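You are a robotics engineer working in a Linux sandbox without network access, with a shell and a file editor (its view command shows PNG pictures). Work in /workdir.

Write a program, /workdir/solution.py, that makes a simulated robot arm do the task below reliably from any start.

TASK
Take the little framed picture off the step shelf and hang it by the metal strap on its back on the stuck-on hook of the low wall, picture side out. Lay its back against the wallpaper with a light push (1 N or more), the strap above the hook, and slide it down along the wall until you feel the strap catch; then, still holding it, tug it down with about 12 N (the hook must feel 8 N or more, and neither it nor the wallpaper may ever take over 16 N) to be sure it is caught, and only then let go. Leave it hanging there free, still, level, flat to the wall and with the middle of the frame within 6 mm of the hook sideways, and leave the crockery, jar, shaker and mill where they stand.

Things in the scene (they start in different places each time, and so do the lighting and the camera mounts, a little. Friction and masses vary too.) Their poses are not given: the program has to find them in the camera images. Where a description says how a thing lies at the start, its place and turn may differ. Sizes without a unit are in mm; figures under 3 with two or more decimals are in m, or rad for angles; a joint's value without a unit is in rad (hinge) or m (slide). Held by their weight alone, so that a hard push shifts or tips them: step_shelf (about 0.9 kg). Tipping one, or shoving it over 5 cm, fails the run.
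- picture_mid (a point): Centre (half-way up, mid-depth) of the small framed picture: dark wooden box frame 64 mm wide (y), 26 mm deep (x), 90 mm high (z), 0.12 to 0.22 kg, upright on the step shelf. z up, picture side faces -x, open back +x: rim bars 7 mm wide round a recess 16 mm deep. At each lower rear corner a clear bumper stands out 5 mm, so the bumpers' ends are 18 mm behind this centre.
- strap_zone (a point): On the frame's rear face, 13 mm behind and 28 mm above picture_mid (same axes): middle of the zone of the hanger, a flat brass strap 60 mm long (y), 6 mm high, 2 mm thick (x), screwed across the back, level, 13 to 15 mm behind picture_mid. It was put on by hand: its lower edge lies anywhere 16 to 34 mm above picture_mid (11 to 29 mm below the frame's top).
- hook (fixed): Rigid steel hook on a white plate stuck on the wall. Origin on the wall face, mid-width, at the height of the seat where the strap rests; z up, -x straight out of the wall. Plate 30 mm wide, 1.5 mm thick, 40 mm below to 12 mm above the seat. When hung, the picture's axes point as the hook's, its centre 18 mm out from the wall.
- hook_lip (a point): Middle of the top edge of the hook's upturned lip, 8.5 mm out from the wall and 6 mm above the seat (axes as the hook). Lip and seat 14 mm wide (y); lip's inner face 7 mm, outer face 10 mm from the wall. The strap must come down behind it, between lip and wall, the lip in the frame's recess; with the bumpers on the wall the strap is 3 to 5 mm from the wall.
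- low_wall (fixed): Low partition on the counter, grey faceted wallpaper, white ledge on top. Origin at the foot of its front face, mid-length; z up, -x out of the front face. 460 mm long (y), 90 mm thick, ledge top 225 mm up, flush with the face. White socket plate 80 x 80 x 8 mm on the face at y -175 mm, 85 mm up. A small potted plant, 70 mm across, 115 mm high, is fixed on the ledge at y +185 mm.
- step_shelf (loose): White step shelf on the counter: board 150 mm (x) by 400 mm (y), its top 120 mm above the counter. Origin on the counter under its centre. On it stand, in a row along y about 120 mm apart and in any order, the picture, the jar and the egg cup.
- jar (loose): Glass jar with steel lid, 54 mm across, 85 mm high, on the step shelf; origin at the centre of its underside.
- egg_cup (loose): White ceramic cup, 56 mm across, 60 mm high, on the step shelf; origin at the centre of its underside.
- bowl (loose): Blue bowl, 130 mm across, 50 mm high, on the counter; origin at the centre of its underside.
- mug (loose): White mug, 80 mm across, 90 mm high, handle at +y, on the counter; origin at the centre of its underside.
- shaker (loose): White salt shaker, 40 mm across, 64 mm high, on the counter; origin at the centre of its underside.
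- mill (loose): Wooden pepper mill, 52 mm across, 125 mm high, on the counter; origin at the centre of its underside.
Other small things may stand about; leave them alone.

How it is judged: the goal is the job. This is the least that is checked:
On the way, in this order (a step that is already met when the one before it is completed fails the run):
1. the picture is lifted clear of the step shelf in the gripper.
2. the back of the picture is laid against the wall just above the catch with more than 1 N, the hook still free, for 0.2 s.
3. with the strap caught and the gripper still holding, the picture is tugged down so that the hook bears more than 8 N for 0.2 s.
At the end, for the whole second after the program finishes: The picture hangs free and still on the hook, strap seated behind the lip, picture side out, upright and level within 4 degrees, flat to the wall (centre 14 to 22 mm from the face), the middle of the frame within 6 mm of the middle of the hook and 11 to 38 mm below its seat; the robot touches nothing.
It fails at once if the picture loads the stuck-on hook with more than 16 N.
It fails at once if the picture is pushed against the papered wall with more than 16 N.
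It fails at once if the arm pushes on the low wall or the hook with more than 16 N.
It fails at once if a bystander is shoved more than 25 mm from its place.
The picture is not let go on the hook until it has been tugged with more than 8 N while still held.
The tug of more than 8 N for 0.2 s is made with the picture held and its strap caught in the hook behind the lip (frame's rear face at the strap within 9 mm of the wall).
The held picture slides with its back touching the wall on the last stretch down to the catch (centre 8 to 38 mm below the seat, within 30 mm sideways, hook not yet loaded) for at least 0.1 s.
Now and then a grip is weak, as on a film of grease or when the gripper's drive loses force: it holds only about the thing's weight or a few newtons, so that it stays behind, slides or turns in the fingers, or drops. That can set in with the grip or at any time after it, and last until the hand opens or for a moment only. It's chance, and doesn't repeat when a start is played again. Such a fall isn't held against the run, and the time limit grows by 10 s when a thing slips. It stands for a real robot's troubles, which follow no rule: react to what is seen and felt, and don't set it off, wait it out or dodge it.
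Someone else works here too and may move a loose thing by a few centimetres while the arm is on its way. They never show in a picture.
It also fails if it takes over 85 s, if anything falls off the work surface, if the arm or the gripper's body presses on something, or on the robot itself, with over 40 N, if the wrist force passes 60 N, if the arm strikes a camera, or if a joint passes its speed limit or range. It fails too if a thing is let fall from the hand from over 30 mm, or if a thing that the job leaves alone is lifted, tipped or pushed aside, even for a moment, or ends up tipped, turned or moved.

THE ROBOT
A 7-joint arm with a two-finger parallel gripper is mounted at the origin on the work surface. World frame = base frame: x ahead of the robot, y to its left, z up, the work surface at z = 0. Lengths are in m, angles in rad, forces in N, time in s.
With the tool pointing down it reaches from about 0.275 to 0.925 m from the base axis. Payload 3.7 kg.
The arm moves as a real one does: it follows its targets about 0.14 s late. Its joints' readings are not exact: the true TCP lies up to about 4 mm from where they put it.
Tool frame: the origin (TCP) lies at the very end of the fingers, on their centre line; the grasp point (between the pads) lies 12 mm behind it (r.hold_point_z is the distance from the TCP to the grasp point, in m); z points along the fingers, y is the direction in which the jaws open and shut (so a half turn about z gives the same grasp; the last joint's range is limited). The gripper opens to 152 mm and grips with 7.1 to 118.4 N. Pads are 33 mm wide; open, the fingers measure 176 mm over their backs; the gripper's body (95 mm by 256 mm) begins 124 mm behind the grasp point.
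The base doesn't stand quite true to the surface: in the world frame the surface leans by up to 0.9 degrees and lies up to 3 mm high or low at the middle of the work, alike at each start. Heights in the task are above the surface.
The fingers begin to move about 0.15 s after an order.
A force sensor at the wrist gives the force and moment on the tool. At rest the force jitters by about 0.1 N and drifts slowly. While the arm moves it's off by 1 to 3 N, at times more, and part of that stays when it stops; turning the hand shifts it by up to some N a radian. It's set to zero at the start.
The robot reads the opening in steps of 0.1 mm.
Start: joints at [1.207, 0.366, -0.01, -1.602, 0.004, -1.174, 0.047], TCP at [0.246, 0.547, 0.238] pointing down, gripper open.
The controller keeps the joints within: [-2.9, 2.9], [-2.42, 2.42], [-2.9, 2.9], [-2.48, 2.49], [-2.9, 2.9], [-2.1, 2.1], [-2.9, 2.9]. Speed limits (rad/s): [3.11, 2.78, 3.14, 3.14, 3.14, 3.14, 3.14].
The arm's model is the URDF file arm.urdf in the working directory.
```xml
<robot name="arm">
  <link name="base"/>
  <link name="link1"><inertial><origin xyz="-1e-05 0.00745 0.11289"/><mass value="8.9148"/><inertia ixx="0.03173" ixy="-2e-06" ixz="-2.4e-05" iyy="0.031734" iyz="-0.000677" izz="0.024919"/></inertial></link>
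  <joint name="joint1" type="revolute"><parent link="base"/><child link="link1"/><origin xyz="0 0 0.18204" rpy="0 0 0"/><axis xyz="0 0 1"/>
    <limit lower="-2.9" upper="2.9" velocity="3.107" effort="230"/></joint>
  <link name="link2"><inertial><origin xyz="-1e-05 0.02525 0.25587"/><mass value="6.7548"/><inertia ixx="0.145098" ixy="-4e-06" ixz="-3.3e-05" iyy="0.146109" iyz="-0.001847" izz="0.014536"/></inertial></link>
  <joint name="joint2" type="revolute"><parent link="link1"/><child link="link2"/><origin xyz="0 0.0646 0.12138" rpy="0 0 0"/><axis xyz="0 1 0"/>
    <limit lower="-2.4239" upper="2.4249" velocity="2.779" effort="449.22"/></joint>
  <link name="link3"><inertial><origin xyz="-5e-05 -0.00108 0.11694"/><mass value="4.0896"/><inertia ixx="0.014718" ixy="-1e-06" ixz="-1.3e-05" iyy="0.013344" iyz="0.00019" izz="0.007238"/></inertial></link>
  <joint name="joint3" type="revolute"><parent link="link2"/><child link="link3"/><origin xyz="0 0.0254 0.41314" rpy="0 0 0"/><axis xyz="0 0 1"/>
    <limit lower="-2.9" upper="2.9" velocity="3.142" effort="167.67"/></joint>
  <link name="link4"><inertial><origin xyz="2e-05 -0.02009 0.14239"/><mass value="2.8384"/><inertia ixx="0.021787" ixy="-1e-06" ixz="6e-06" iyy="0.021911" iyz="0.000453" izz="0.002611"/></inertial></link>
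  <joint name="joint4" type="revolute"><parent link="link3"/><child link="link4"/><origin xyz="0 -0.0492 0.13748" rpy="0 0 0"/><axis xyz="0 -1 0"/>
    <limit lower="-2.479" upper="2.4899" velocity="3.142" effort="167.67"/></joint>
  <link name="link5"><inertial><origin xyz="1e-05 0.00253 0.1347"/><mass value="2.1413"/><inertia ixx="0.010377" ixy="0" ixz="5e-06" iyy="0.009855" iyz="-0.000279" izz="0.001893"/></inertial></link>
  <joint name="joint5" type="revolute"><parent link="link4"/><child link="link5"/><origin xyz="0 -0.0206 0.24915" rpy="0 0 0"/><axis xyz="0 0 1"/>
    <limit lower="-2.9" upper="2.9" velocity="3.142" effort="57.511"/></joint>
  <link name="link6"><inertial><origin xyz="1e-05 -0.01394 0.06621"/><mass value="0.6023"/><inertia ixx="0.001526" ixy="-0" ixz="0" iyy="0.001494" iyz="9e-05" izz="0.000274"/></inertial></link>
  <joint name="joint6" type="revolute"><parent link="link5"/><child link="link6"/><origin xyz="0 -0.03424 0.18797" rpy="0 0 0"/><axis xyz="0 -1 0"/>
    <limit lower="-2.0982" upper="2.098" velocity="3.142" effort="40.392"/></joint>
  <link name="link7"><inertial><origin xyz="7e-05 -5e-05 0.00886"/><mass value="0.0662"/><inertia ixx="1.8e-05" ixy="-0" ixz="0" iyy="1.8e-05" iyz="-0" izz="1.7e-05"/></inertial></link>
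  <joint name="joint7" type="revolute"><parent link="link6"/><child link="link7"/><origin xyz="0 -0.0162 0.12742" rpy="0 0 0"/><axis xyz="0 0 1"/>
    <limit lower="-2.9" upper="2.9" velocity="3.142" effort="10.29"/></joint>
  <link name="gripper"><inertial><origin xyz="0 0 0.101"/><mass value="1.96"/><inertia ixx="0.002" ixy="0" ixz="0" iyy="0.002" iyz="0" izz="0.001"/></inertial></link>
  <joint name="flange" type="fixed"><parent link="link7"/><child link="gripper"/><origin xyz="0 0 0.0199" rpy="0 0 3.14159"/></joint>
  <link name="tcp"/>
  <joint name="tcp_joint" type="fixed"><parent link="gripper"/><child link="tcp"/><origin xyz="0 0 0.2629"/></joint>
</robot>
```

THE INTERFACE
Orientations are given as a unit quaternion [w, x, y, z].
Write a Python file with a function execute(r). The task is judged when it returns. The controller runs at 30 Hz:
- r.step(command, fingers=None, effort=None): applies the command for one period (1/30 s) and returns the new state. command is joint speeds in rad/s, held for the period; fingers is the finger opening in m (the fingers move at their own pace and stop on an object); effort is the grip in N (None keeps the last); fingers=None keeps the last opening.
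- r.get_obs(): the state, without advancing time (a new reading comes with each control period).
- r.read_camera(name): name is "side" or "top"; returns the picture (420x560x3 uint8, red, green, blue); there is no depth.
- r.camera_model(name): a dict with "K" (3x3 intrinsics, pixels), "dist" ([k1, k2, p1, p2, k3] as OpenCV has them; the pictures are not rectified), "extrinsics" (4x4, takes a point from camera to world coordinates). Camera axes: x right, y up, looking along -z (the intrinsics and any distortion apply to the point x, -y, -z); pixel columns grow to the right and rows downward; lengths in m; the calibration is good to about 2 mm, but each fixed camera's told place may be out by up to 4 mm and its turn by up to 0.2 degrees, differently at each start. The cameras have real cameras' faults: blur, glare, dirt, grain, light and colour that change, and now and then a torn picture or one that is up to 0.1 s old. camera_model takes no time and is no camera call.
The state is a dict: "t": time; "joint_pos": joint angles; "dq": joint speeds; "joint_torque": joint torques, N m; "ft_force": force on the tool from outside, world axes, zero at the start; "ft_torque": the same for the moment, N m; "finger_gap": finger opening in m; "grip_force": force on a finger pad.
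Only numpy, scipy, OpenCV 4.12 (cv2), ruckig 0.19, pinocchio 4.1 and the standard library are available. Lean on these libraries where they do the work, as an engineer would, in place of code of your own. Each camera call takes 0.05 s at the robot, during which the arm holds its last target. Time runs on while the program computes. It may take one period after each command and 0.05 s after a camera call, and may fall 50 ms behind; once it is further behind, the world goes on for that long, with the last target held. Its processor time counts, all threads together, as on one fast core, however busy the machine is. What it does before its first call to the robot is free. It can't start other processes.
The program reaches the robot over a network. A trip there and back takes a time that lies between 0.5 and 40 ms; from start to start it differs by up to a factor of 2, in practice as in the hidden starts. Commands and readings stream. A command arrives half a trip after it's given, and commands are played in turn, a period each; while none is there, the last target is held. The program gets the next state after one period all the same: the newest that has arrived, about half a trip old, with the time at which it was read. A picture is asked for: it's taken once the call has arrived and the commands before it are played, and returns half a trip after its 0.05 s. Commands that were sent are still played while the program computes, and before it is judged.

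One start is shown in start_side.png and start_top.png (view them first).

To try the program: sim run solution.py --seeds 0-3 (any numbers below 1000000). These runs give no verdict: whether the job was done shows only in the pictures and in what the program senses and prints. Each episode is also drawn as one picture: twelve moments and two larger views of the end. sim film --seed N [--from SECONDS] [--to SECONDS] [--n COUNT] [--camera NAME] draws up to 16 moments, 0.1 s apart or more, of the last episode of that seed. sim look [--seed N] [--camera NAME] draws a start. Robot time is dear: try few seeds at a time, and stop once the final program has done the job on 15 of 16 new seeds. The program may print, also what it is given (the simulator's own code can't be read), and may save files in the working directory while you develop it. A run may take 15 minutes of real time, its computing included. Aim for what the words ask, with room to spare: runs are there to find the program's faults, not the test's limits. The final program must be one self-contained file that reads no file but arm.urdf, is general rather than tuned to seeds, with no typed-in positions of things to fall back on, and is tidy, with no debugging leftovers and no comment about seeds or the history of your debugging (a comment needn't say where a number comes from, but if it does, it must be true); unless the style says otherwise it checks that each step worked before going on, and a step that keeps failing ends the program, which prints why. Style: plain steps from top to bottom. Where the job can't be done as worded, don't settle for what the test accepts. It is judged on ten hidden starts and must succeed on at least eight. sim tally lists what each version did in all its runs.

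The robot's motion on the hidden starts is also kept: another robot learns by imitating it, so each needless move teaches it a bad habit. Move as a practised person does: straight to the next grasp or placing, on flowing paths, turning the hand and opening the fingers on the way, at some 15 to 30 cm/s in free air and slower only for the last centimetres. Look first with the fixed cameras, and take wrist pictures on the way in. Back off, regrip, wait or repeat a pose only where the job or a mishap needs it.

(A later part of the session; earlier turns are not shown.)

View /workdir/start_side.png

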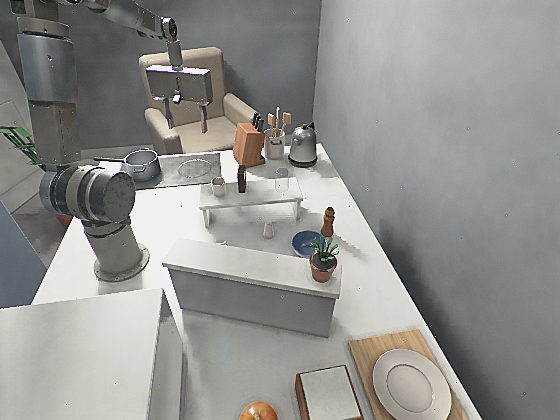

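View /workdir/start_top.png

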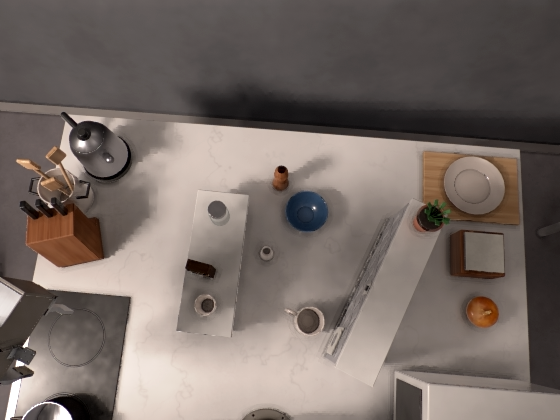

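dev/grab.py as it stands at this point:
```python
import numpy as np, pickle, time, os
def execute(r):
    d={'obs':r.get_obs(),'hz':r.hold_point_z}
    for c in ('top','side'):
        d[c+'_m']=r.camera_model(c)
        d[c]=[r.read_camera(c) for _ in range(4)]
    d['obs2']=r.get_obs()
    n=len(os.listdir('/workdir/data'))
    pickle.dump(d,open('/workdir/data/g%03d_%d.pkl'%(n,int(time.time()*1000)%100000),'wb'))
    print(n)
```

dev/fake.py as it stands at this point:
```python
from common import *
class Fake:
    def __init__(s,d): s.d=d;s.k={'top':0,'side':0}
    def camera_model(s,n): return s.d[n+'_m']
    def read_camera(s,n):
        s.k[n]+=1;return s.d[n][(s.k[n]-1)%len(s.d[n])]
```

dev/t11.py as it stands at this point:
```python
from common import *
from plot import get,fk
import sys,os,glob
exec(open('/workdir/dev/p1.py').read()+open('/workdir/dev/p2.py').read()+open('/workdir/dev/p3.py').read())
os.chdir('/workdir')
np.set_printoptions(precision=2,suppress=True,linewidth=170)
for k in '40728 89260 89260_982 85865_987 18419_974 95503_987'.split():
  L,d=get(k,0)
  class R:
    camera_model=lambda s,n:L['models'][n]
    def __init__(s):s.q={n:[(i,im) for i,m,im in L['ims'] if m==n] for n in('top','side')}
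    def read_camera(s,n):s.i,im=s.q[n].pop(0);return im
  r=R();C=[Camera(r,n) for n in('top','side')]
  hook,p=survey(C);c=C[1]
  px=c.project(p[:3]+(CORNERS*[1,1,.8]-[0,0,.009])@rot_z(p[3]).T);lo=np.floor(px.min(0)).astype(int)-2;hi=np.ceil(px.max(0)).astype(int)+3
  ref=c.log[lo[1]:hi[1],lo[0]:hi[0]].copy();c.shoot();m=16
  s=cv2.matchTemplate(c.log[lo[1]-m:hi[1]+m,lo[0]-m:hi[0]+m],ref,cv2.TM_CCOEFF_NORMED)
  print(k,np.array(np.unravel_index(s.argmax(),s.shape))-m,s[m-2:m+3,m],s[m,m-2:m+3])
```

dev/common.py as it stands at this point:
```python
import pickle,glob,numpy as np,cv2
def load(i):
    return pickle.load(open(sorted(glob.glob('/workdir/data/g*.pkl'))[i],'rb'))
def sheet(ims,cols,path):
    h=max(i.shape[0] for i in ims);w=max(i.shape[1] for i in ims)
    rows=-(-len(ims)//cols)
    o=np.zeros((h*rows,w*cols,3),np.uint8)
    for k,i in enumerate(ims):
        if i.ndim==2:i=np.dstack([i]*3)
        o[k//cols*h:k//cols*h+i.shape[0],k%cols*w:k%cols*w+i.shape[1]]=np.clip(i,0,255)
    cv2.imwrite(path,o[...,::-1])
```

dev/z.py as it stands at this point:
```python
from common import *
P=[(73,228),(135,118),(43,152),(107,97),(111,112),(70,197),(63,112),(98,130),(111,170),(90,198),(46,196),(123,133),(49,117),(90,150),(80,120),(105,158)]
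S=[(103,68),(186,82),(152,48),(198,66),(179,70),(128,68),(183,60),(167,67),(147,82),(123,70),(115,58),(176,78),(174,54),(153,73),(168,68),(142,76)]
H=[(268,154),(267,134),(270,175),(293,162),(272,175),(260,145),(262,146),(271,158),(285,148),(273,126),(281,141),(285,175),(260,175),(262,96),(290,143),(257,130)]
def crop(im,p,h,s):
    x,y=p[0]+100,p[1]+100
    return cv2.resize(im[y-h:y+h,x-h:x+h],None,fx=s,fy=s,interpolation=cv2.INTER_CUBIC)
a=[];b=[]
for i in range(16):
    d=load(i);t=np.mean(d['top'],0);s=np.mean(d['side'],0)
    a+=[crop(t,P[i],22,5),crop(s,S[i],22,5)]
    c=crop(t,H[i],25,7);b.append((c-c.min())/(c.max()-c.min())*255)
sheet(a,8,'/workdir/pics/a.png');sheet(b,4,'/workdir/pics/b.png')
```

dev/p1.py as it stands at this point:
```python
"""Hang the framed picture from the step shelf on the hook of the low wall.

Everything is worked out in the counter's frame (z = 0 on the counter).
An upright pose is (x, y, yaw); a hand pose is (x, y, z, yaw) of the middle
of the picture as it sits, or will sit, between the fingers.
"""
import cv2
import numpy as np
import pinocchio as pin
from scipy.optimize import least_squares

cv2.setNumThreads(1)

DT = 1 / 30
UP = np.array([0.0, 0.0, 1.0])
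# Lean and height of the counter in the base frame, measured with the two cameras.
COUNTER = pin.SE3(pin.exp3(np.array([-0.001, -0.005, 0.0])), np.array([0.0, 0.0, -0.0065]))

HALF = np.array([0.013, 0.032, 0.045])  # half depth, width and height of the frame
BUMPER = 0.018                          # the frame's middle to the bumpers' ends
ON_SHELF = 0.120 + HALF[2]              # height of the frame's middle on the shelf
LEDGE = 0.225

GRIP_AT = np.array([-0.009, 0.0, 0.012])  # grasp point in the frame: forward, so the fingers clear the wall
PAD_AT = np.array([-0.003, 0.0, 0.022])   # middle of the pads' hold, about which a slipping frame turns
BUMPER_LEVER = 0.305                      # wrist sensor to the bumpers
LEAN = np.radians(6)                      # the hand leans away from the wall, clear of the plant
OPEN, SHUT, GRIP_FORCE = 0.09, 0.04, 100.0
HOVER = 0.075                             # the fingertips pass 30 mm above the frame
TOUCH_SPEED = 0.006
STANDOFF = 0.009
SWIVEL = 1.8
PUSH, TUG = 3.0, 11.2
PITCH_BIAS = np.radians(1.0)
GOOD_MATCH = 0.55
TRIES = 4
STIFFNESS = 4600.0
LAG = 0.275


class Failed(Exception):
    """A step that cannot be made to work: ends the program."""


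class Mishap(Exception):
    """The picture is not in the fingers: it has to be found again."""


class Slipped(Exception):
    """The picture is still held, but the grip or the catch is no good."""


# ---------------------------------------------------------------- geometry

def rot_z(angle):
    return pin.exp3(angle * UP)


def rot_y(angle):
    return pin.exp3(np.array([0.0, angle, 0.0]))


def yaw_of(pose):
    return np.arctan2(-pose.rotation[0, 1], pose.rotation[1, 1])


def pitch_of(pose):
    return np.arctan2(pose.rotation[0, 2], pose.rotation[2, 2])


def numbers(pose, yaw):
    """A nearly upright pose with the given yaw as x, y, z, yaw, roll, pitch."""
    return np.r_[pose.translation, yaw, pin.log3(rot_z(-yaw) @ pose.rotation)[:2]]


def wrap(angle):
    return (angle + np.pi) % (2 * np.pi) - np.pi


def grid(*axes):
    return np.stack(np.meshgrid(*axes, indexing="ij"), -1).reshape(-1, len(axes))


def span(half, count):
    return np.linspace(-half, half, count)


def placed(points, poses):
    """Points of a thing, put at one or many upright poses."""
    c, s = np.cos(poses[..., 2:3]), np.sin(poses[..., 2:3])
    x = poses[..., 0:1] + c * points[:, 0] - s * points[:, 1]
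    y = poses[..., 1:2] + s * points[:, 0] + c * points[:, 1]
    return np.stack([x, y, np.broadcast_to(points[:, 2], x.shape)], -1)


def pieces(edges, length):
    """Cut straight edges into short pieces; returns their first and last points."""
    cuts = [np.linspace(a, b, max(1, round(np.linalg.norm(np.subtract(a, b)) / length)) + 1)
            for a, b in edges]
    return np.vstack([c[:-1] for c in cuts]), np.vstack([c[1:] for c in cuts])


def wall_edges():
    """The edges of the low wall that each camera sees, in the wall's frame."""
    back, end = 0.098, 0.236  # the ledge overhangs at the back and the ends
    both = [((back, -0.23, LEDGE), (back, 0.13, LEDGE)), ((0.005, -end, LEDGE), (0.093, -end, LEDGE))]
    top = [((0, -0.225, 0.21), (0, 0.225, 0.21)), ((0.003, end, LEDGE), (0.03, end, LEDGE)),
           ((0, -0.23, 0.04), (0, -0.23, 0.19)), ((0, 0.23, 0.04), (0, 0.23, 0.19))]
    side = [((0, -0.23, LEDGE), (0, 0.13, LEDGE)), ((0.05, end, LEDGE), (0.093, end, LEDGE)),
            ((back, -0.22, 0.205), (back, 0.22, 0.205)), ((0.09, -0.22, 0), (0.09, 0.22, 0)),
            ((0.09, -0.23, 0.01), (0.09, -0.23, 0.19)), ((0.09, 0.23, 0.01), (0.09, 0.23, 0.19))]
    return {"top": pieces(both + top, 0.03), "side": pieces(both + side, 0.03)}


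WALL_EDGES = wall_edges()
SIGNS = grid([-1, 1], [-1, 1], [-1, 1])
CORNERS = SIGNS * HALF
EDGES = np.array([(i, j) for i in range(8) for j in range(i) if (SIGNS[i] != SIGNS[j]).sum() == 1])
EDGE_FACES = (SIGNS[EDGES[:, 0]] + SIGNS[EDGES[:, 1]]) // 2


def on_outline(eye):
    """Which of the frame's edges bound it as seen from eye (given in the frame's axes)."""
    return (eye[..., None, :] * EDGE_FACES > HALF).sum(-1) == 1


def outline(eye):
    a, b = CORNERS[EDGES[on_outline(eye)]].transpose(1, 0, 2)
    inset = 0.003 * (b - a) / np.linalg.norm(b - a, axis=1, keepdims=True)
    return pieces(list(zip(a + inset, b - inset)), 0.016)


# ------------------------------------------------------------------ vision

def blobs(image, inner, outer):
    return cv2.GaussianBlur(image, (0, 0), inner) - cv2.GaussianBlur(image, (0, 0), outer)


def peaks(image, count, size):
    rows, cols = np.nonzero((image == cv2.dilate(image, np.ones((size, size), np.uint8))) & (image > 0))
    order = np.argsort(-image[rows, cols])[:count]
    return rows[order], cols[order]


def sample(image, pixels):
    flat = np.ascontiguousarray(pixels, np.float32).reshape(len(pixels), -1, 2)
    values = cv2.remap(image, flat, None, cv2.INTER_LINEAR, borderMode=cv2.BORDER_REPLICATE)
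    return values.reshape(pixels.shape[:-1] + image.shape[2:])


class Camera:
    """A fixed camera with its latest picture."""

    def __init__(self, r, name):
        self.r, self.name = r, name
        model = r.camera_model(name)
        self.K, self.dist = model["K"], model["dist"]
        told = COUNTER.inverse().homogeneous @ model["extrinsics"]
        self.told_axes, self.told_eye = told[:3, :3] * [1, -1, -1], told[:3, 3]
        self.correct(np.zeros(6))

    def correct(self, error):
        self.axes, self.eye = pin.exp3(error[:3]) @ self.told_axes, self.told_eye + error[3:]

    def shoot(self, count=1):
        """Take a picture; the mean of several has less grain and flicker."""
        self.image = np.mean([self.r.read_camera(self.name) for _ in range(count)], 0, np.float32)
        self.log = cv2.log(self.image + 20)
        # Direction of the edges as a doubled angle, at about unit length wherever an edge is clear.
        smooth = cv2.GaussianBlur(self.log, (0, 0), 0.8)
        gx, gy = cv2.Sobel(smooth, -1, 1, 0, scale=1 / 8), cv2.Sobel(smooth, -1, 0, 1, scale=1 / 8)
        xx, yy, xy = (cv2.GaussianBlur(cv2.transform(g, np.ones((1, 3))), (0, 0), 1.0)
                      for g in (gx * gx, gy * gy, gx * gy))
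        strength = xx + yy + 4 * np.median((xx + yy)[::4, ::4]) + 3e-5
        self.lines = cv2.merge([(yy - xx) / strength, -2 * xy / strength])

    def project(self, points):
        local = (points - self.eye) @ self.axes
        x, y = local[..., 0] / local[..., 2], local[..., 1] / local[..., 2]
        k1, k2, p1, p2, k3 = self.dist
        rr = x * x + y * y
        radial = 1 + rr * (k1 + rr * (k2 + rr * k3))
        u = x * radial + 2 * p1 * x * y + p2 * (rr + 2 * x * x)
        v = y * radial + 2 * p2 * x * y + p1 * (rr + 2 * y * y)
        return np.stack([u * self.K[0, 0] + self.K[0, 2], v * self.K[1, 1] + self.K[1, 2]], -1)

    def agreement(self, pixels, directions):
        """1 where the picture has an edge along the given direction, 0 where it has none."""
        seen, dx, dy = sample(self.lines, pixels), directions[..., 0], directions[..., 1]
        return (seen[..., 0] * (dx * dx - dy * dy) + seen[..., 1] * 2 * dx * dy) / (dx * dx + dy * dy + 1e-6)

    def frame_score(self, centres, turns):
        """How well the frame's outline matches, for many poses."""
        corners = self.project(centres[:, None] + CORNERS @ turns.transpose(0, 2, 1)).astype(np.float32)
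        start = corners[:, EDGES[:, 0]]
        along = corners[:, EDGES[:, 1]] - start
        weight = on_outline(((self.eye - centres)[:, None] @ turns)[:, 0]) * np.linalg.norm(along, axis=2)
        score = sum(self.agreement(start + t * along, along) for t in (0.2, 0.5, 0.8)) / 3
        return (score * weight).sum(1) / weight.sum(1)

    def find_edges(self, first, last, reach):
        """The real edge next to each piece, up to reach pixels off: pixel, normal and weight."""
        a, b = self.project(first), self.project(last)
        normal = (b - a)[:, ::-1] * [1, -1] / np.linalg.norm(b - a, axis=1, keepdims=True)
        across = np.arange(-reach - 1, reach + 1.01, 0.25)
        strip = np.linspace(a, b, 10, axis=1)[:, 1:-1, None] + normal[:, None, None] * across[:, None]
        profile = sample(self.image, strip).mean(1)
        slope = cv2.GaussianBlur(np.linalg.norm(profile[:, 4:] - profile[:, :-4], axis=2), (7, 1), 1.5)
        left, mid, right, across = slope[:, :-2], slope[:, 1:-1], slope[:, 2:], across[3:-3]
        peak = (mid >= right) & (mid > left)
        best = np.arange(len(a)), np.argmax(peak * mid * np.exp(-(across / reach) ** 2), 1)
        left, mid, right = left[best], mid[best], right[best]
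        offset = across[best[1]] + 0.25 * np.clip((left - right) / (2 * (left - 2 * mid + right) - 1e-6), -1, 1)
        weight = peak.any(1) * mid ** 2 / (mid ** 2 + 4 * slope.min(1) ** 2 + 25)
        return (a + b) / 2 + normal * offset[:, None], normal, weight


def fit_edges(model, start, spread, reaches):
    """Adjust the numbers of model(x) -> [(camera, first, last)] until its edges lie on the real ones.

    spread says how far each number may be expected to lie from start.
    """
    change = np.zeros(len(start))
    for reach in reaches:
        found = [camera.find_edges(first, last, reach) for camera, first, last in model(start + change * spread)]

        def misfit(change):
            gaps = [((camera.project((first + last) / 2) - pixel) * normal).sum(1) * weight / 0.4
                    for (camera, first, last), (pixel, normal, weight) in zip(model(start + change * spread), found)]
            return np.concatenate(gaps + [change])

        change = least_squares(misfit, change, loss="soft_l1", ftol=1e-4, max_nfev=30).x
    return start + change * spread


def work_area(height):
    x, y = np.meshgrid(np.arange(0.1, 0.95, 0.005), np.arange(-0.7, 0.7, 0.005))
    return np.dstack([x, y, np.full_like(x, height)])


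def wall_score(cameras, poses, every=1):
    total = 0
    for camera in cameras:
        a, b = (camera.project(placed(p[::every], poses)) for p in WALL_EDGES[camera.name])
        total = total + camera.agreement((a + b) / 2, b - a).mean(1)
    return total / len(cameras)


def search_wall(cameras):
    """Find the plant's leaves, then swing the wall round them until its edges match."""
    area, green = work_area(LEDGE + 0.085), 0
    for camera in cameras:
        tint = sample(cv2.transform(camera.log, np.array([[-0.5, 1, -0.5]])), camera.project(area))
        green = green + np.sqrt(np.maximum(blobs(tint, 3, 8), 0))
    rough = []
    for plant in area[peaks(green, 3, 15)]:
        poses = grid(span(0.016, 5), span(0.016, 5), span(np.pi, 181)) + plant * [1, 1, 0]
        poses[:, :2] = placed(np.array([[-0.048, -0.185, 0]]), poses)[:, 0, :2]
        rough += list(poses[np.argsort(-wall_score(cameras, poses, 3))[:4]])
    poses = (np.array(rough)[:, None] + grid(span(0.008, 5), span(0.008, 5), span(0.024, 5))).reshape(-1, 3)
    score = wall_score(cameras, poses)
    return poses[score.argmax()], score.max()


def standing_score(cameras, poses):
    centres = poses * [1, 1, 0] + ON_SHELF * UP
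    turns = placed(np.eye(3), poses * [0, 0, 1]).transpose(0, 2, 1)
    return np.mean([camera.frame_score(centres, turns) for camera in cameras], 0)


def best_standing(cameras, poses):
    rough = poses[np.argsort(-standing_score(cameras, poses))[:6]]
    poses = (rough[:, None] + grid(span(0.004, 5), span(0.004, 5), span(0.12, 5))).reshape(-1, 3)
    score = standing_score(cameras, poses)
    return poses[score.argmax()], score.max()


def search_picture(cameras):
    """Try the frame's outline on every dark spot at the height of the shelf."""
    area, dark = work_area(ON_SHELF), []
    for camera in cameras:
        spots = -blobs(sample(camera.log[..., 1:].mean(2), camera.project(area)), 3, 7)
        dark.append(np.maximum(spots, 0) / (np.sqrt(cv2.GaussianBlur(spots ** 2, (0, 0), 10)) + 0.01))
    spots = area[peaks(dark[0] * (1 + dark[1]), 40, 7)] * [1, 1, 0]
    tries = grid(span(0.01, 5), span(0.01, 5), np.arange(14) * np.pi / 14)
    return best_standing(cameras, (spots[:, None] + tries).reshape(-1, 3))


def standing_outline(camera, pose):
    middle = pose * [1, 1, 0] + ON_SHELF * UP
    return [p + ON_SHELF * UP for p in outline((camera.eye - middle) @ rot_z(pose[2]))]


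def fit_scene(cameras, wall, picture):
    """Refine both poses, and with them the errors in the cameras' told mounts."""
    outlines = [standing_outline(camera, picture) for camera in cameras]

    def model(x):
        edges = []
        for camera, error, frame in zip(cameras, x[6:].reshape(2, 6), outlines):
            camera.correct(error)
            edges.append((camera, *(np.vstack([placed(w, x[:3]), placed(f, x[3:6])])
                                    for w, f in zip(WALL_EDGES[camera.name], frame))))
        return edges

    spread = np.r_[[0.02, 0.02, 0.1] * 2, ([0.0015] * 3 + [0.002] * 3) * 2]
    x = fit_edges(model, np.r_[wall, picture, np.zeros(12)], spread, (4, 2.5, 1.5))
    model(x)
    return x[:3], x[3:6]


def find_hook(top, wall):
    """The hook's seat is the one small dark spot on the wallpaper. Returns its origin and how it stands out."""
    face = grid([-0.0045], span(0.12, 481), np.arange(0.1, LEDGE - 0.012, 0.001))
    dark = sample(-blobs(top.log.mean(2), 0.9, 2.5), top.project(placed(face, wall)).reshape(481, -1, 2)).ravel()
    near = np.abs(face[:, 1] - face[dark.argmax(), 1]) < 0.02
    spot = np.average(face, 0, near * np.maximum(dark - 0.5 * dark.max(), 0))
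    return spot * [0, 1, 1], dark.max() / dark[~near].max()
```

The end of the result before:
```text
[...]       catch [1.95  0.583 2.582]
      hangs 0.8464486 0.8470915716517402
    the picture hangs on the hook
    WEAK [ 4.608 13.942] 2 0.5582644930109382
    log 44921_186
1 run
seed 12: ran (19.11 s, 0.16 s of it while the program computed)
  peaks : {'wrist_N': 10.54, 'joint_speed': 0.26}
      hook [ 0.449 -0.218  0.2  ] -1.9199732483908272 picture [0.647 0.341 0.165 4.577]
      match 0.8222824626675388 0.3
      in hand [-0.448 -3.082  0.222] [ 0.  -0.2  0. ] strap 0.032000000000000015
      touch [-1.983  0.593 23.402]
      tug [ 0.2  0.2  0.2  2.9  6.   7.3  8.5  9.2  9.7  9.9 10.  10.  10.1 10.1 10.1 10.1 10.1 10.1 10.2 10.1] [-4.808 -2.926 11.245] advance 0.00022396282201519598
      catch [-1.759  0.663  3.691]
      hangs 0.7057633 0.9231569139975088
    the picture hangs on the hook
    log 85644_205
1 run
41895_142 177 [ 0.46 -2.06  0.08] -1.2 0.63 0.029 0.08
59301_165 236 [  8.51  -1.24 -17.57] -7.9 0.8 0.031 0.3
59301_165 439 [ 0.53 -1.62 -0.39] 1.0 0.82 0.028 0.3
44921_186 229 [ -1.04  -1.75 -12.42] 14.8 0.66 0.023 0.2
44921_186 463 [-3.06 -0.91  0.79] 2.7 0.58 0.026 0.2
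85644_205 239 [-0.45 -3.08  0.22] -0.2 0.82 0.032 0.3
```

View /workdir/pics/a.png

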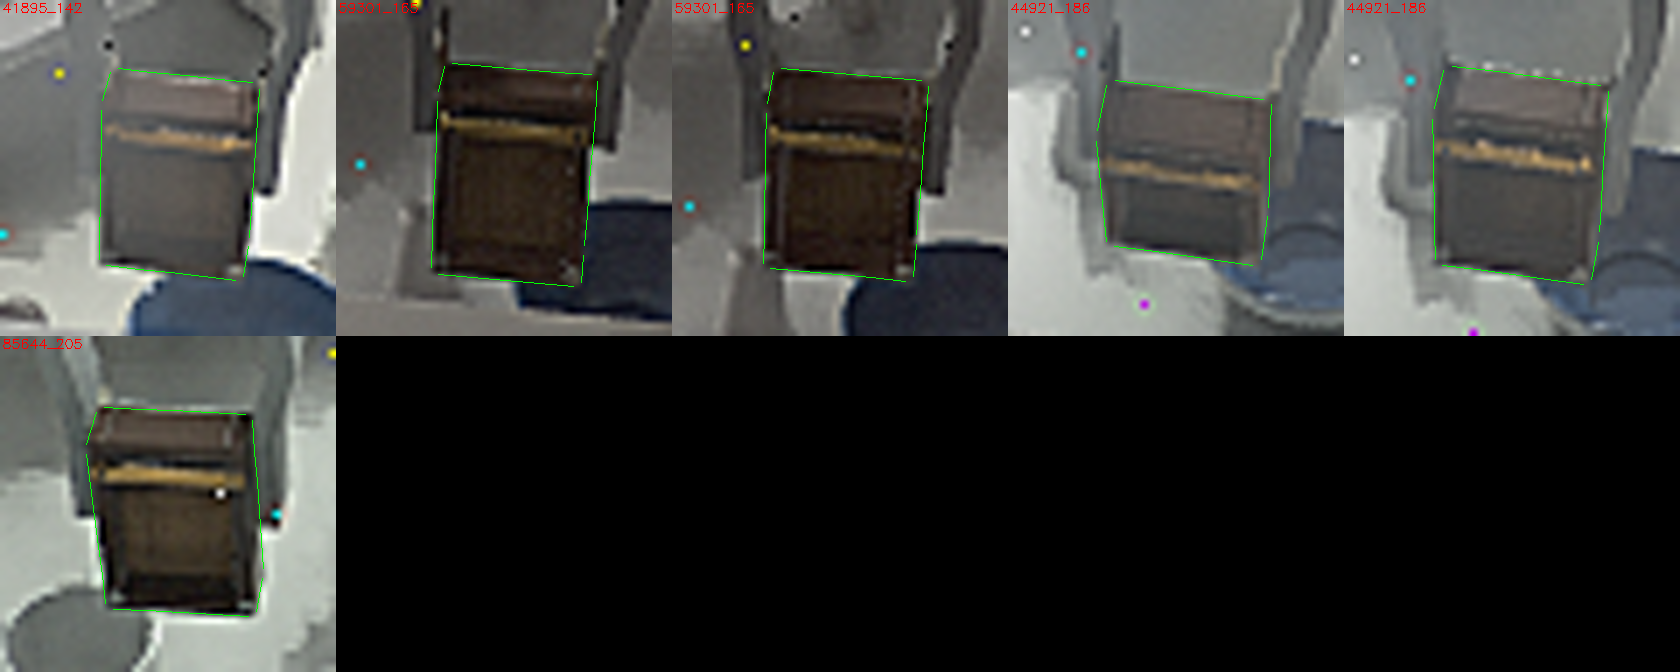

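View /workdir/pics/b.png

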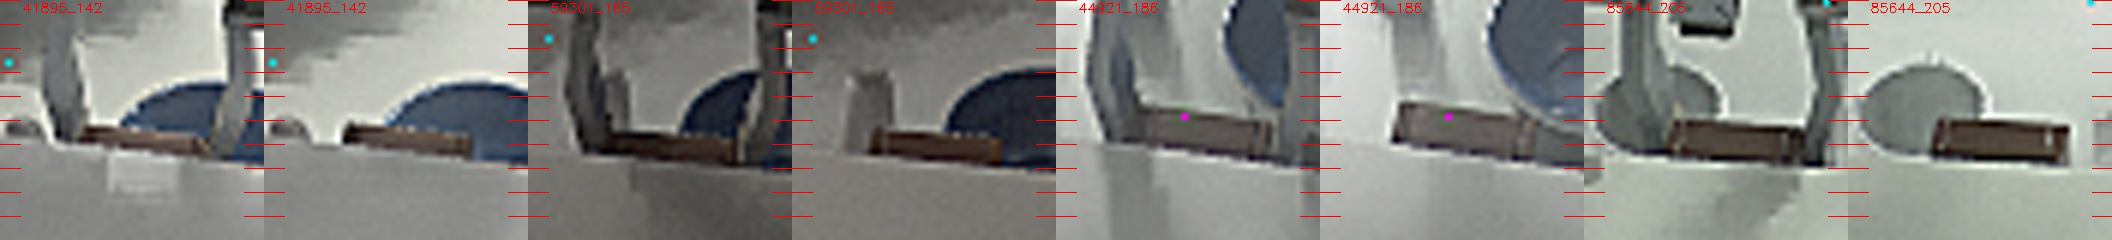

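```bash
cd /workdir; sed -i 's/range(4)/range(3)/' dev/grab.py; sim run dev/grab.py --seeds 100-127 | grep -c ran; cd dev; cat > per.py <<'E'
from fake import *
exec(open('/workdir/dev/p1.py').read()+open('/workdir/dev/p2.py').read()+open('/workdir/dev/p3.py').read())
np.set_printoptions(precision=3,suppress=True,linewidth=200)
ims=[];import sys
for i in range(int(sys.argv[1]),len(glob.glob('/workdir/data/g*'))):
  r=Fake(load(i));C=[Camera(r,n) for n in('top','side')]
  for c in C:c.shoot(3)
  (w,ws),(p0,ps)=search_wall(C),search_picture(C);w,p=fit_scene(C,w,p0);h,hs=find_hook(C[0],w);f=facing(C,p*[1,1,0]+ON_SHELF*UP,rot_z(p[2]))
  print(i,w,'%.2f'%ws,p,'%.2f'%ps,(h[1:]*1e3).round(),'%.1f facing %.2f'%(hs,f),'cam %.1f'%max(np.abs(np.r_[pin.log3(c.axes@c.told_axes.T),c.eye-c.told_eye]).max()*1e3 for c in C))
  P=face_front(C,p)
  for c in C:
    A,B=[placed(x,p) for x in standing_outline(c,p)]
    u,v=c.project(P[:3]).astype(int);s=4;h=22
    im=cv2.resize(c.image[v-h:v+h,u-h:u+h],None,fx=s,fy=s,interpolation=cv2.INTER_CUBIC).clip(0,255).astype(np.uint8)
    px=lambda X:((c.project(X)-[u-h,v-h]+.5)*s).astype(int)
    for a,b in zip(px(A),px(B)):cv2.line(im,a,b,(0,255,0))
    if c.name=='top':cv2.line(im,px(P[:3]+.045*UP),px(P[:3]+.045*UP-.05*rot_z(P[3])[:,0]),(255,0,0),2);cv2.putText(im,str(i),(2,12),0,.45,(255,0,0))
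    ims.append(im)
sheet(ims,10,'/workdir/pics/a.png')
E
python per.py 16
```

View /workdir/pics/a.png

```text
28
16 [ 0.582 -0.209 -1.803] 0.85 [0.517 0.118 0.735] 0.82 [ 36. 200.] 5.0 facing -0.45 cam 1.3
17 [ 0.645 -0.276 -1.957] 0.83 [0.599 0.243 2.775] 0.77 [  9. 196.] 4.0 facing -0.18 cam 1.8
18 [ 0.409 -0.211 -1.729] 0.84 [0.588 0.137 2.191] 0.82 [-36. 198.] 4.5 facing 0.02 cam 3.7
19 [ 0.472 -0.241 -1.885] 0.81 [0.628 0.255 2.982] 0.72 [ -2. 197.] 3.5 facing 0.20 cam 1.7
20 [ 0.538 -0.316 -1.831] 0.80 [0.48  0.219 2.433] 0.74 [-26. 199.] 3.9 facing -0.21 cam 3.9
21 [ 0.524 -0.227 -1.934] 0.85 [0.64  0.159 2.602] 0.86 [ 23. 195.] 4.5 facing -0.35 cam 3.3
22 [ 0.643 -0.222 -1.839] 0.84 [0.529 0.303 0.896] 0.73 [-35. 192.] 5.2 facing -0.30 cam 2.4
23 [ 0.605 -0.216 -1.764] 0.83 [0.603 0.168 1.17 ] 0.85 [-39. 198.] 4.6 facing 0.50 cam 2.8
24 [ 0.507 -0.209 -1.871] 0.89 [0.58  0.182 2.654] 0.84 [-39. 195.] 4.0 facing 0.07 cam 2.7
25 [ 0.597 -0.225 -1.878] 0.88 [0.513 0.188 2.433] 0.74 [-28. 191.] 3.4 facing 0.24 cam 3.1
26 [ 0.471 -0.209 -1.828] 0.86 [0.461 0.207 0.979] 0.81 [ 32. 189.] 4.1 facing 0.46 cam 4.3
27 [ 0.41  -0.262 -1.786] 0.77 [0.61  0.164 1.926] 0.87 [-35. 200.] 3.1 facing 0.30 cam 2.1
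28 [ 0.507 -0.304 -1.965] 0.83 [0.395 0.304 0.791] 0.85 [  0. 198.] 4.7 facing -0.51 cam 2.4
29 [ 0.509 -0.305 -1.8  ] 0.88 [0.503 0.093 2.45 ] 0.77 [ 44. 195.] 3.2 facing -0.30 cam 2.8
30 [ 0.543 -0.315 -1.74 ] 0.79 [0.492 0.249 1.248] 0.84 [-34. 195.] 3.7 facing -0.48 cam 1.9
31 [ 0.595 -0.225 -1.775] 0.80 [0.434 0.253 0.074] 0.74 [ 12. 195.] 3.6 facing 0.02 cam 3.1
32 [ 0.452 -0.217 -1.704] 0.83 [ 0.659 -0.538  0.419] 0.44 [  8. 193.] 3.3 facing -0.22 cam 1.7
33 [ 0.539 -0.322 -1.872] 0.86 [0.46  0.247 0.632] 0.78 [-19. 196.] 2.7 facing 0.31 cam 1.6
34 [ 0.522 -0.2   -1.91 ] 0.63 [ 0.543  0.343 -0.103] 0.71 [-42. 197.] 20.5 facing -0.11 cam 2.0
35 [ 0.507 -0.312 -1.93 ] 0.87 [0.429 0.264 2.823] 0.88 [-44. 198.] 2.9 facing -0.22 cam 2.5
36 [ 0.575 -0.256 -1.784] 0.83 [0.513 0.371 2.572] 0.62 [  6. 195.] 3.1 facing 0.29 cam 3.2
37 [ 0.472 -0.212 -1.807] 0.67 [ 0.099 -0.009 -0.01 ] 0.46 [ 25. 195.] 5.2 facing 0.12 cam 3.2
38 [ 0.45  -0.275 -1.914] 0.84 [0.621 0.303 0.235] 0.71 [  0. 196.] 3.2 facing 0.38 cam 2.9
39 [ 0.514 -0.314 -1.918] 0.85 [ 0.472  0.238 -0.034] 0.78 [ 26. 200.] 2.2 facing 0.01 cam 2.2
40 [ 0.552 -0.306 -1.764] 0.87 [0.478 0.358 0.958] 0.75 [ 39. 191.] 2.9 facing 0.58 cam 3.0
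41 [ 0.574 -0.23  -1.919] 0.86 [0.4   0.205 0.485] 0.82 [ 24. 197.] 4.3 facing 0.12 cam 1.4
42 [ 0.478 -0.23  -1.717] 0.88 [0.638 0.271 2.927] 0.82 [  7. 200.] 3.1 facing 0.08 cam 3.6
43 [ 0.533 -0.22  -1.694] 0.84 [0.587 0.217 1.617] 0.89 [-37. 200.] 5.1 facing 0.39 cam 1.6
```

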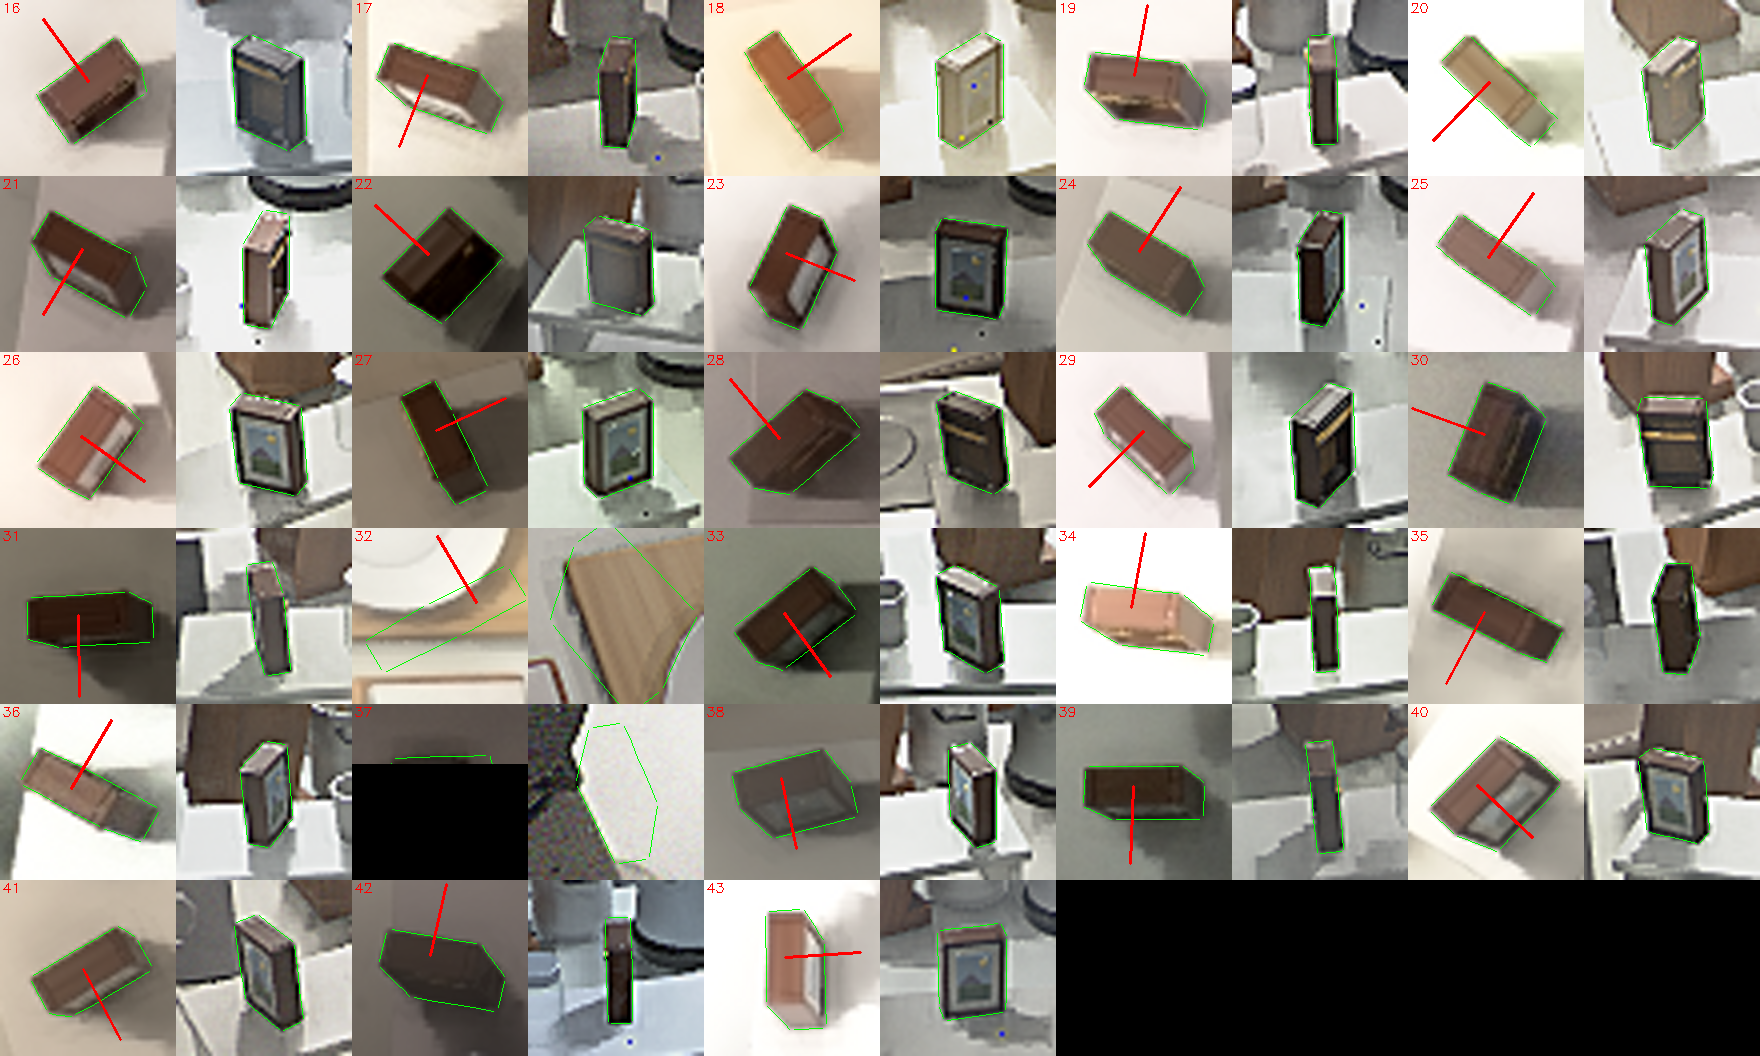

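```bash
cd /workdir/dev; python -c "
from common import *
ims=[]
for i in (32,37):
  d=load(i);ims+=[cv2.resize(np.mean(d['top'],0)[130:400,80:400],None,fx=2.5,fy=2.5,interpolation=2),cv2.resize(np.mean(d['side'],0)[100:270,150:350],None,fx=4,fy=4,interpolation=2)]
sheet(ims,2,'/workdir/pics/a.png')"
```

View /workdir/pics/a.png

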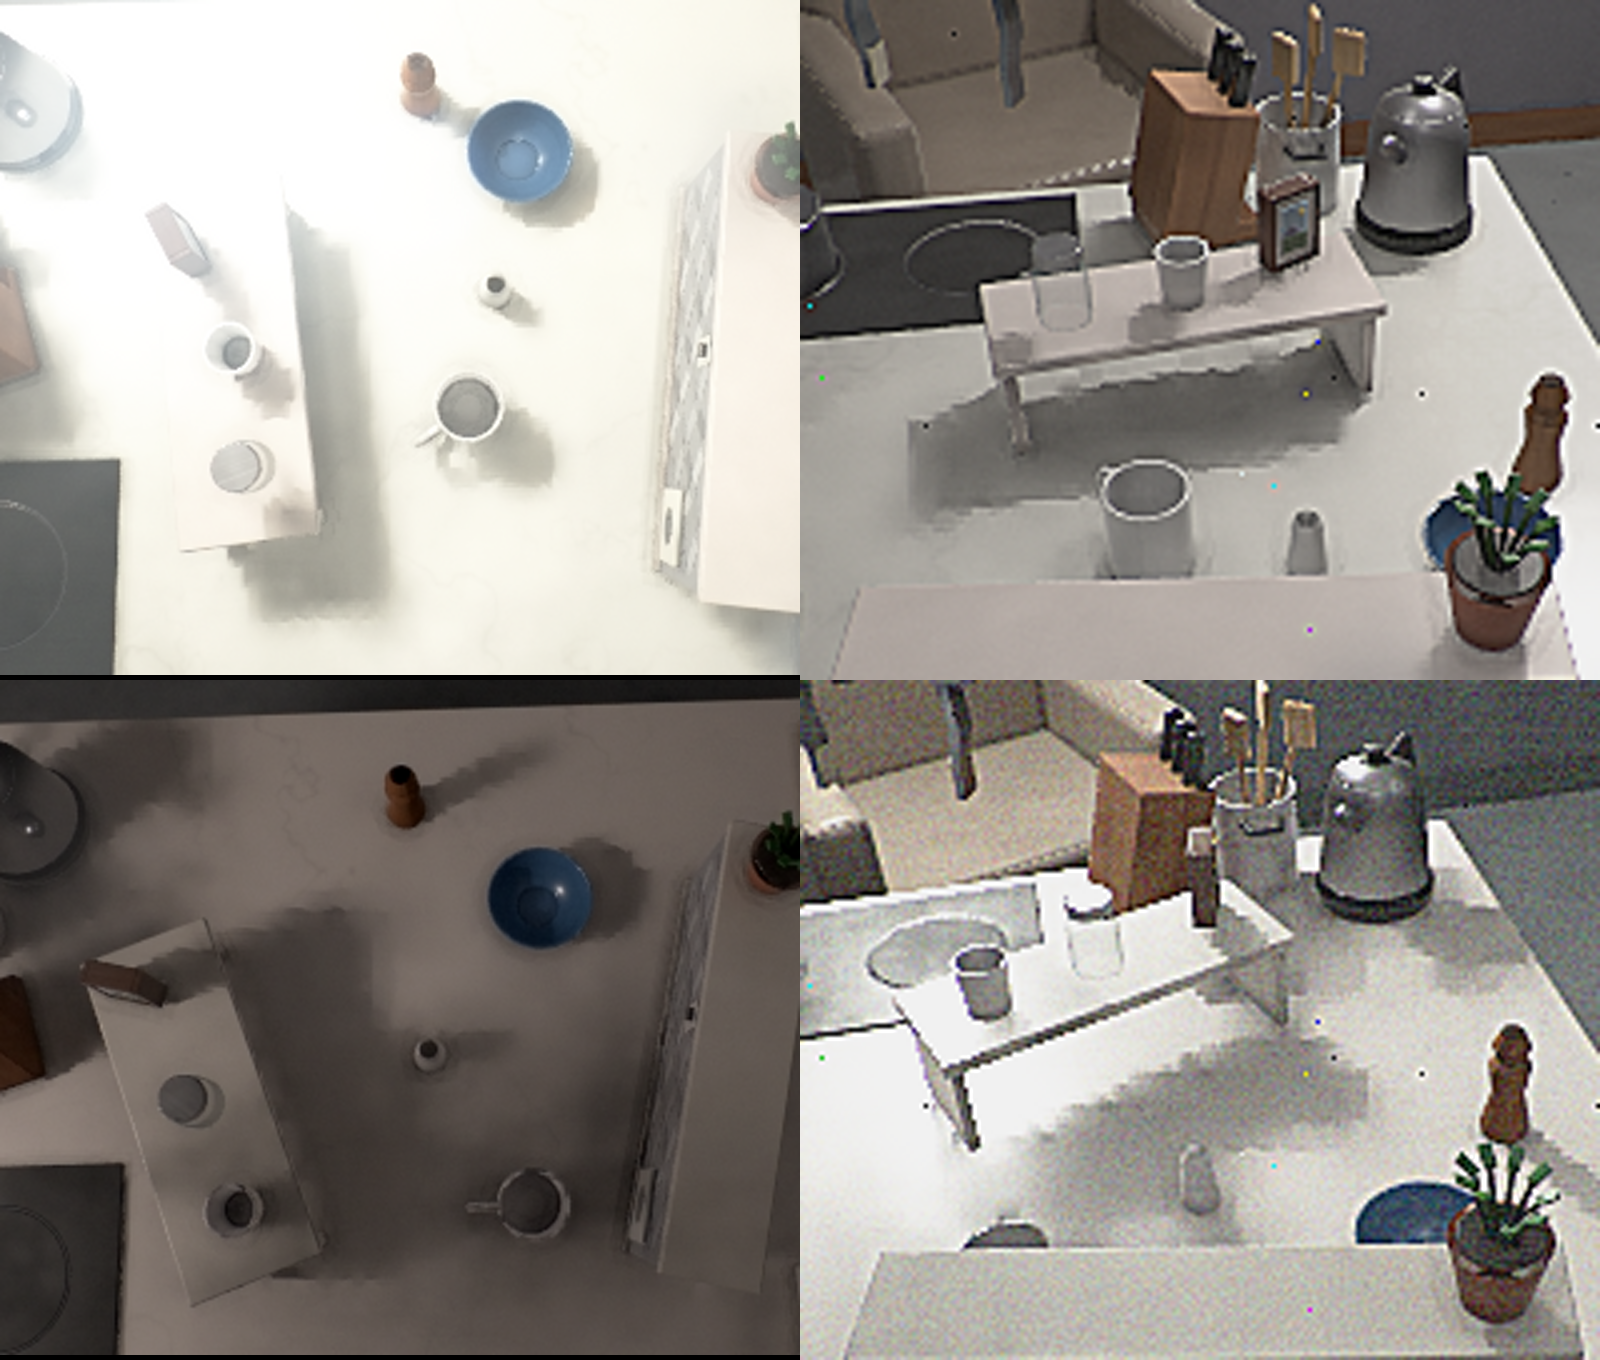

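```bash
cd /workdir/dev; python - <<'E'
s=open('p1.py').read()
a=s.index('def standing_score');b=s.index('def standing_outline')
s=s[:a]+'''def standing_score(cameras, poses):
    centres = poses * [1, 1, 0] + ON_SHELF * UP
    turns = placed(np.eye(3), poses * [0, 0, 1]).transpose(0, 2, 1)
    return np.mean([camera.frame_score(centres, turns) for camera in cameras], 0)


def search_picture(cameras):
    """Try the frame's outline at shelf height, wherever the top camera shows something darker than its surround."""
    top, area = cameras[0], work_area(ON_SHELF)
    dark = -blobs(sample(top.log[..., 1:].mean(2), top.project(area)), 3, 8)
    dark /= np.sqrt(cv2.GaussianBlur(dark ** 2, (0, 0), 10)) + 0.005
    spots = area[(dark > 0.4) & (np.abs(np.linalg.norm(area[..., :2], axis=2) - 0.6) < 0.32)] * [1, 1, 0]
    poses = np.array([spots + [0, 0, yaw] for yaw in np.arange(12) * np.pi / 12])
    score = np.concatenate([standing_score([top], batch) for batch in poses])
    poses = poses.reshape(-1, 3)[np.argsort(-score)[:3000]]
    poses = poses[np.argsort(-standing_score(cameras, poses))[:24]]
    poses = (poses[:, None] + grid(span(0.004, 5), span(0.004, 5), span(0.12, 5))).reshape(-1, 3)
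    score = standing_score(cameras, poses)
    return poses[score.argmax()], score.max()


'''+s[b:]
open('p1.py','w').write(s)
E
sed -i 's/  (w,ws),(p0,ps)=search_wall(C),search_picture(C);/  import time;t0=time.process_time();(w,ws),(p0,ps)=search_wall(C),search_picture(C);print("%.2f"%(time.process_time()-t0),end=" ");/' per.py; python per.py 0
```

```text
0.38 0 [ 0.478 -0.234 -1.968] 0.87 [0.34  0.26  1.345] 0.94 [ 37. 195.] 4.3 facing 0.49 cam 1.2
0.34 1 [ 0.566 -0.246 -1.706] 0.80 [ 0.632  0.114 -0.051] 0.84 [ -7. 198.] 3.0 facing 0.22 cam 3.8
0.34 2 [ 0.426 -0.233 -1.943] 0.78 [0.562 0.362 2.239] 0.77 [ 20. 189.] 3.9 facing -0.35 cam 1.5
0.35 3 [ 0.538 -0.318 -1.949] 0.73 [0.675 0.211 1.535] 0.85 [-11. 198.] 4.3 facing 0.41 cam 2.7
0.28 4 [ 0.43  -0.234 -1.808] 0.82 [0.62  0.202 1.621] 0.81 [ -6. 198.] 3.5 facing -0.40 cam 1.8
0.33 5 [ 0.558 -0.243 -1.892] 0.83 [0.432 0.292 0.561] 0.86 [-12. 195.] 3.2 facing -0.47 cam 2.6
0.34 6 [ 0.541 -0.232 -1.864] 0.74 [0.64  0.302 0.219] 0.76 [ 12. 199.] 3.9 facing 0.58 cam 2.0
0.34 7 [ 0.489 -0.212 -1.905] 0.83 [0.567 0.227 1.043] 0.88 [ 33. 190.] 5.1 facing -0.42 cam 1.3
0.34 8 [ 0.52  -0.302 -1.752] 0.86 [0.494 0.166 1.956] 0.87 [-10. 195.] 3.1 facing 0.30 cam 1.0
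0.30 9 [ 0.551 -0.263 -1.753] 0.68 [0.419 0.238 1.71 ] 0.83 [ 36. 197.] 15.9 facing -0.29 cam 4.1
0.33 10 [ 0.562 -0.314 -1.929] 0.82 [0.384 0.331 1.478] 0.89 [-34. 196.] 3.7 facing 0.38 cam 2.2
0.32 11 [ 0.403 -0.245 -1.96 ] 0.71 [0.569 0.159 1.777] 0.77 [ 37. 191.] 7.0 facing 0.17 cam 2.8
0.39 12 [ 0.474 -0.227 -1.92 ] 0.83 [0.647 0.341 1.437] 0.83 [-27. 200.] 3.9 facing -0.59 cam 4.2
0.32 13 [ 0.631 -0.224 -1.898] 0.79 [0.528 0.238 1.478] 0.83 [ 40. 194.] 4.8 facing -0.44 cam 1.4
0.40 14 [ 0.507 -0.328 -1.727] 0.88 [0.594 0.255 2.908] 0.74 [  3. 196.] 3.2 facing 0.13 cam 1.7
0.37 15 [ 0.607 -0.215 -1.958] 0.84 [0.491 0.206 2.208] 0.83 [-33. 194.] 4.8 facing -0.12 cam 1.5
0.36 16 [ 0.582 -0.209 -1.803] 0.85 [0.517 0.118 0.735] 0.82 [ 36. 200.] 5.0 facing -0.45 cam 1.3
0.36 17 [ 0.645 -0.276 -1.957] 0.83 [0.599 0.243 2.775] 0.77 [  9. 196.] 4.0 facing -0.18 cam 1.8
0.40 18 [ 0.409 -0.211 -1.729] 0.84 [0.588 0.137 2.191] 0.82 [-36. 198.] 4.5 facing 0.02 cam 3.7
0.36 19 [ 0.472 -0.241 -1.885] 0.81 [ 0.628  0.255 -0.16 ] 0.71 [ -2. 197.] 3.5 facing -0.20 cam 1.7
0.35 20 [ 0.538 -0.316 -1.831] 0.80 [0.48  0.218 2.433] 0.74 [-27. 199.] 3.9 facing -0.21 cam 3.9
0.35 21 [ 0.524 -0.227 -1.934] 0.85 [0.64  0.159 2.602] 0.86 [ 23. 195.] 4.5 facing -0.35 cam 3.3
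0.35 22 [ 0.643 -0.222 -1.839] 0.84 [0.529 0.303 0.896] 0.73 [-35. 192.] 5.2 facing -0.29 cam 2.4
0.35 23 [ 0.605 -0.216 -1.764] 0.83 [0.603 0.168 1.169] 0.92 [-39. 198.] 4.6 facing 0.50 cam 2.8
0.36 24 [ 0.507 -0.209 -1.871] 0.89 [0.58  0.182 2.653] 0.84 [-39. 195.] 4.0 facing 0.06 cam 2.7
0.34 25 [ 0.597 -0.225 -1.878] 0.88 [0.513 0.188 2.433] 0.74 [-28. 191.] 3.5 facing 0.23 cam 3.2
0.36 26 [ 0.471 -0.209 -1.828] 0.86 [0.461 0.207 0.978] 0.81 [ 32. 189.] 4.1 facing 0.46 cam 4.3
0.36 27 [ 0.41  -0.262 -1.786] 0.77 [0.61  0.164 1.926] 0.87 [-35. 200.] 3.1 facing 0.30 cam 2.1
0.36 28 [ 0.507 -0.304 -1.965] 0.83 [0.395 0.304 0.791] 0.85 [  0. 198.] 4.7 facing -0.51 cam 2.4
0.35 29 [ 0.509 -0.305 -1.8  ] 0.88 [0.503 0.093 2.45 ] 0.77 [ 44. 195.] 3.2 facing -0.30 cam 2.8
0.37 30 [ 0.543 -0.315 -1.74 ] 0.79 [0.492 0.249 1.245] 0.84 [-34. 195.] 3.7 facing -0.48 cam 2.0
0.34 31 [ 0.595 -0.225 -1.775] 0.80 [0.434 0.253 0.075] 0.74 [ 12. 195.] 3.6 facing 0.02 cam 3.1
0.36 32 [ 0.452 -0.217 -1.704] 0.83 [0.597 0.332 2.111] 0.75 [ 11. 193.] 3.3 facing 0.29 cam 3.1
0.33 33 [ 0.539 -0.322 -1.872] 0.86 [0.46  0.247 0.635] 0.78 [-19. 196.] 2.7 facing 0.31 cam 1.6
0.32 34 [ 0.522 -0.2   -1.91 ] 0.63 [ 0.543  0.343 -0.103] 0.71 [-42. 197.] 20.5 facing -0.11 cam 2.0
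0.29 35 [ 0.507 -0.312 -1.93 ] 0.87 [0.429 0.264 2.822] 0.88 [-44. 198.] 2.9 facing -0.22 cam 2.6
0.35 36 [ 0.575 -0.256 -1.784] 0.83 [0.513 0.371 2.57 ] 0.73 [  6. 195.] 3.1 facing 0.29 cam 3.2
0.35 37 [ 0.473 -0.212 -1.807] 0.67 [0.554 0.392 2.905] 0.64 [ 25. 195.] 5.2 facing -0.07 cam 4.4
0.34 38 [ 0.45  -0.275 -1.914] 0.84 [0.621 0.303 0.236] 0.71 [  0. 196.] 3.2 facing 0.38 cam 2.9
0.33 39 [ 0.514 -0.314 -1.918] 0.85 [ 0.472  0.238 -0.034] 0.78 [ 26. 200.] 2.2 facing 0.01 cam 2.2
0.34 40 [ 0.552 -0.306 -1.764] 0.87 [0.478 0.358 0.96 ] 0.78 [ 39. 191.] 2.9 facing 0.58 cam 3.1
0.34 41 [ 0.574 -0.23  -1.919] 0.86 [0.4   0.205 0.485] 0.82 [ 24. 197.] 4.3 facing 0.12 cam 1.4
0.36 42 [ 0.478 -0.23  -1.717] 0.88 [0.638 0.271 2.925] 0.82 [  7. 200.] 3.1 facing 0.08 cam 3.6
0.33 43 [ 0.533 -0.22  -1.694] 0.84 [0.587 0.217 1.617] 0.89 [-37. 200.] 5.1 facing 0.39 cam 1.6
```

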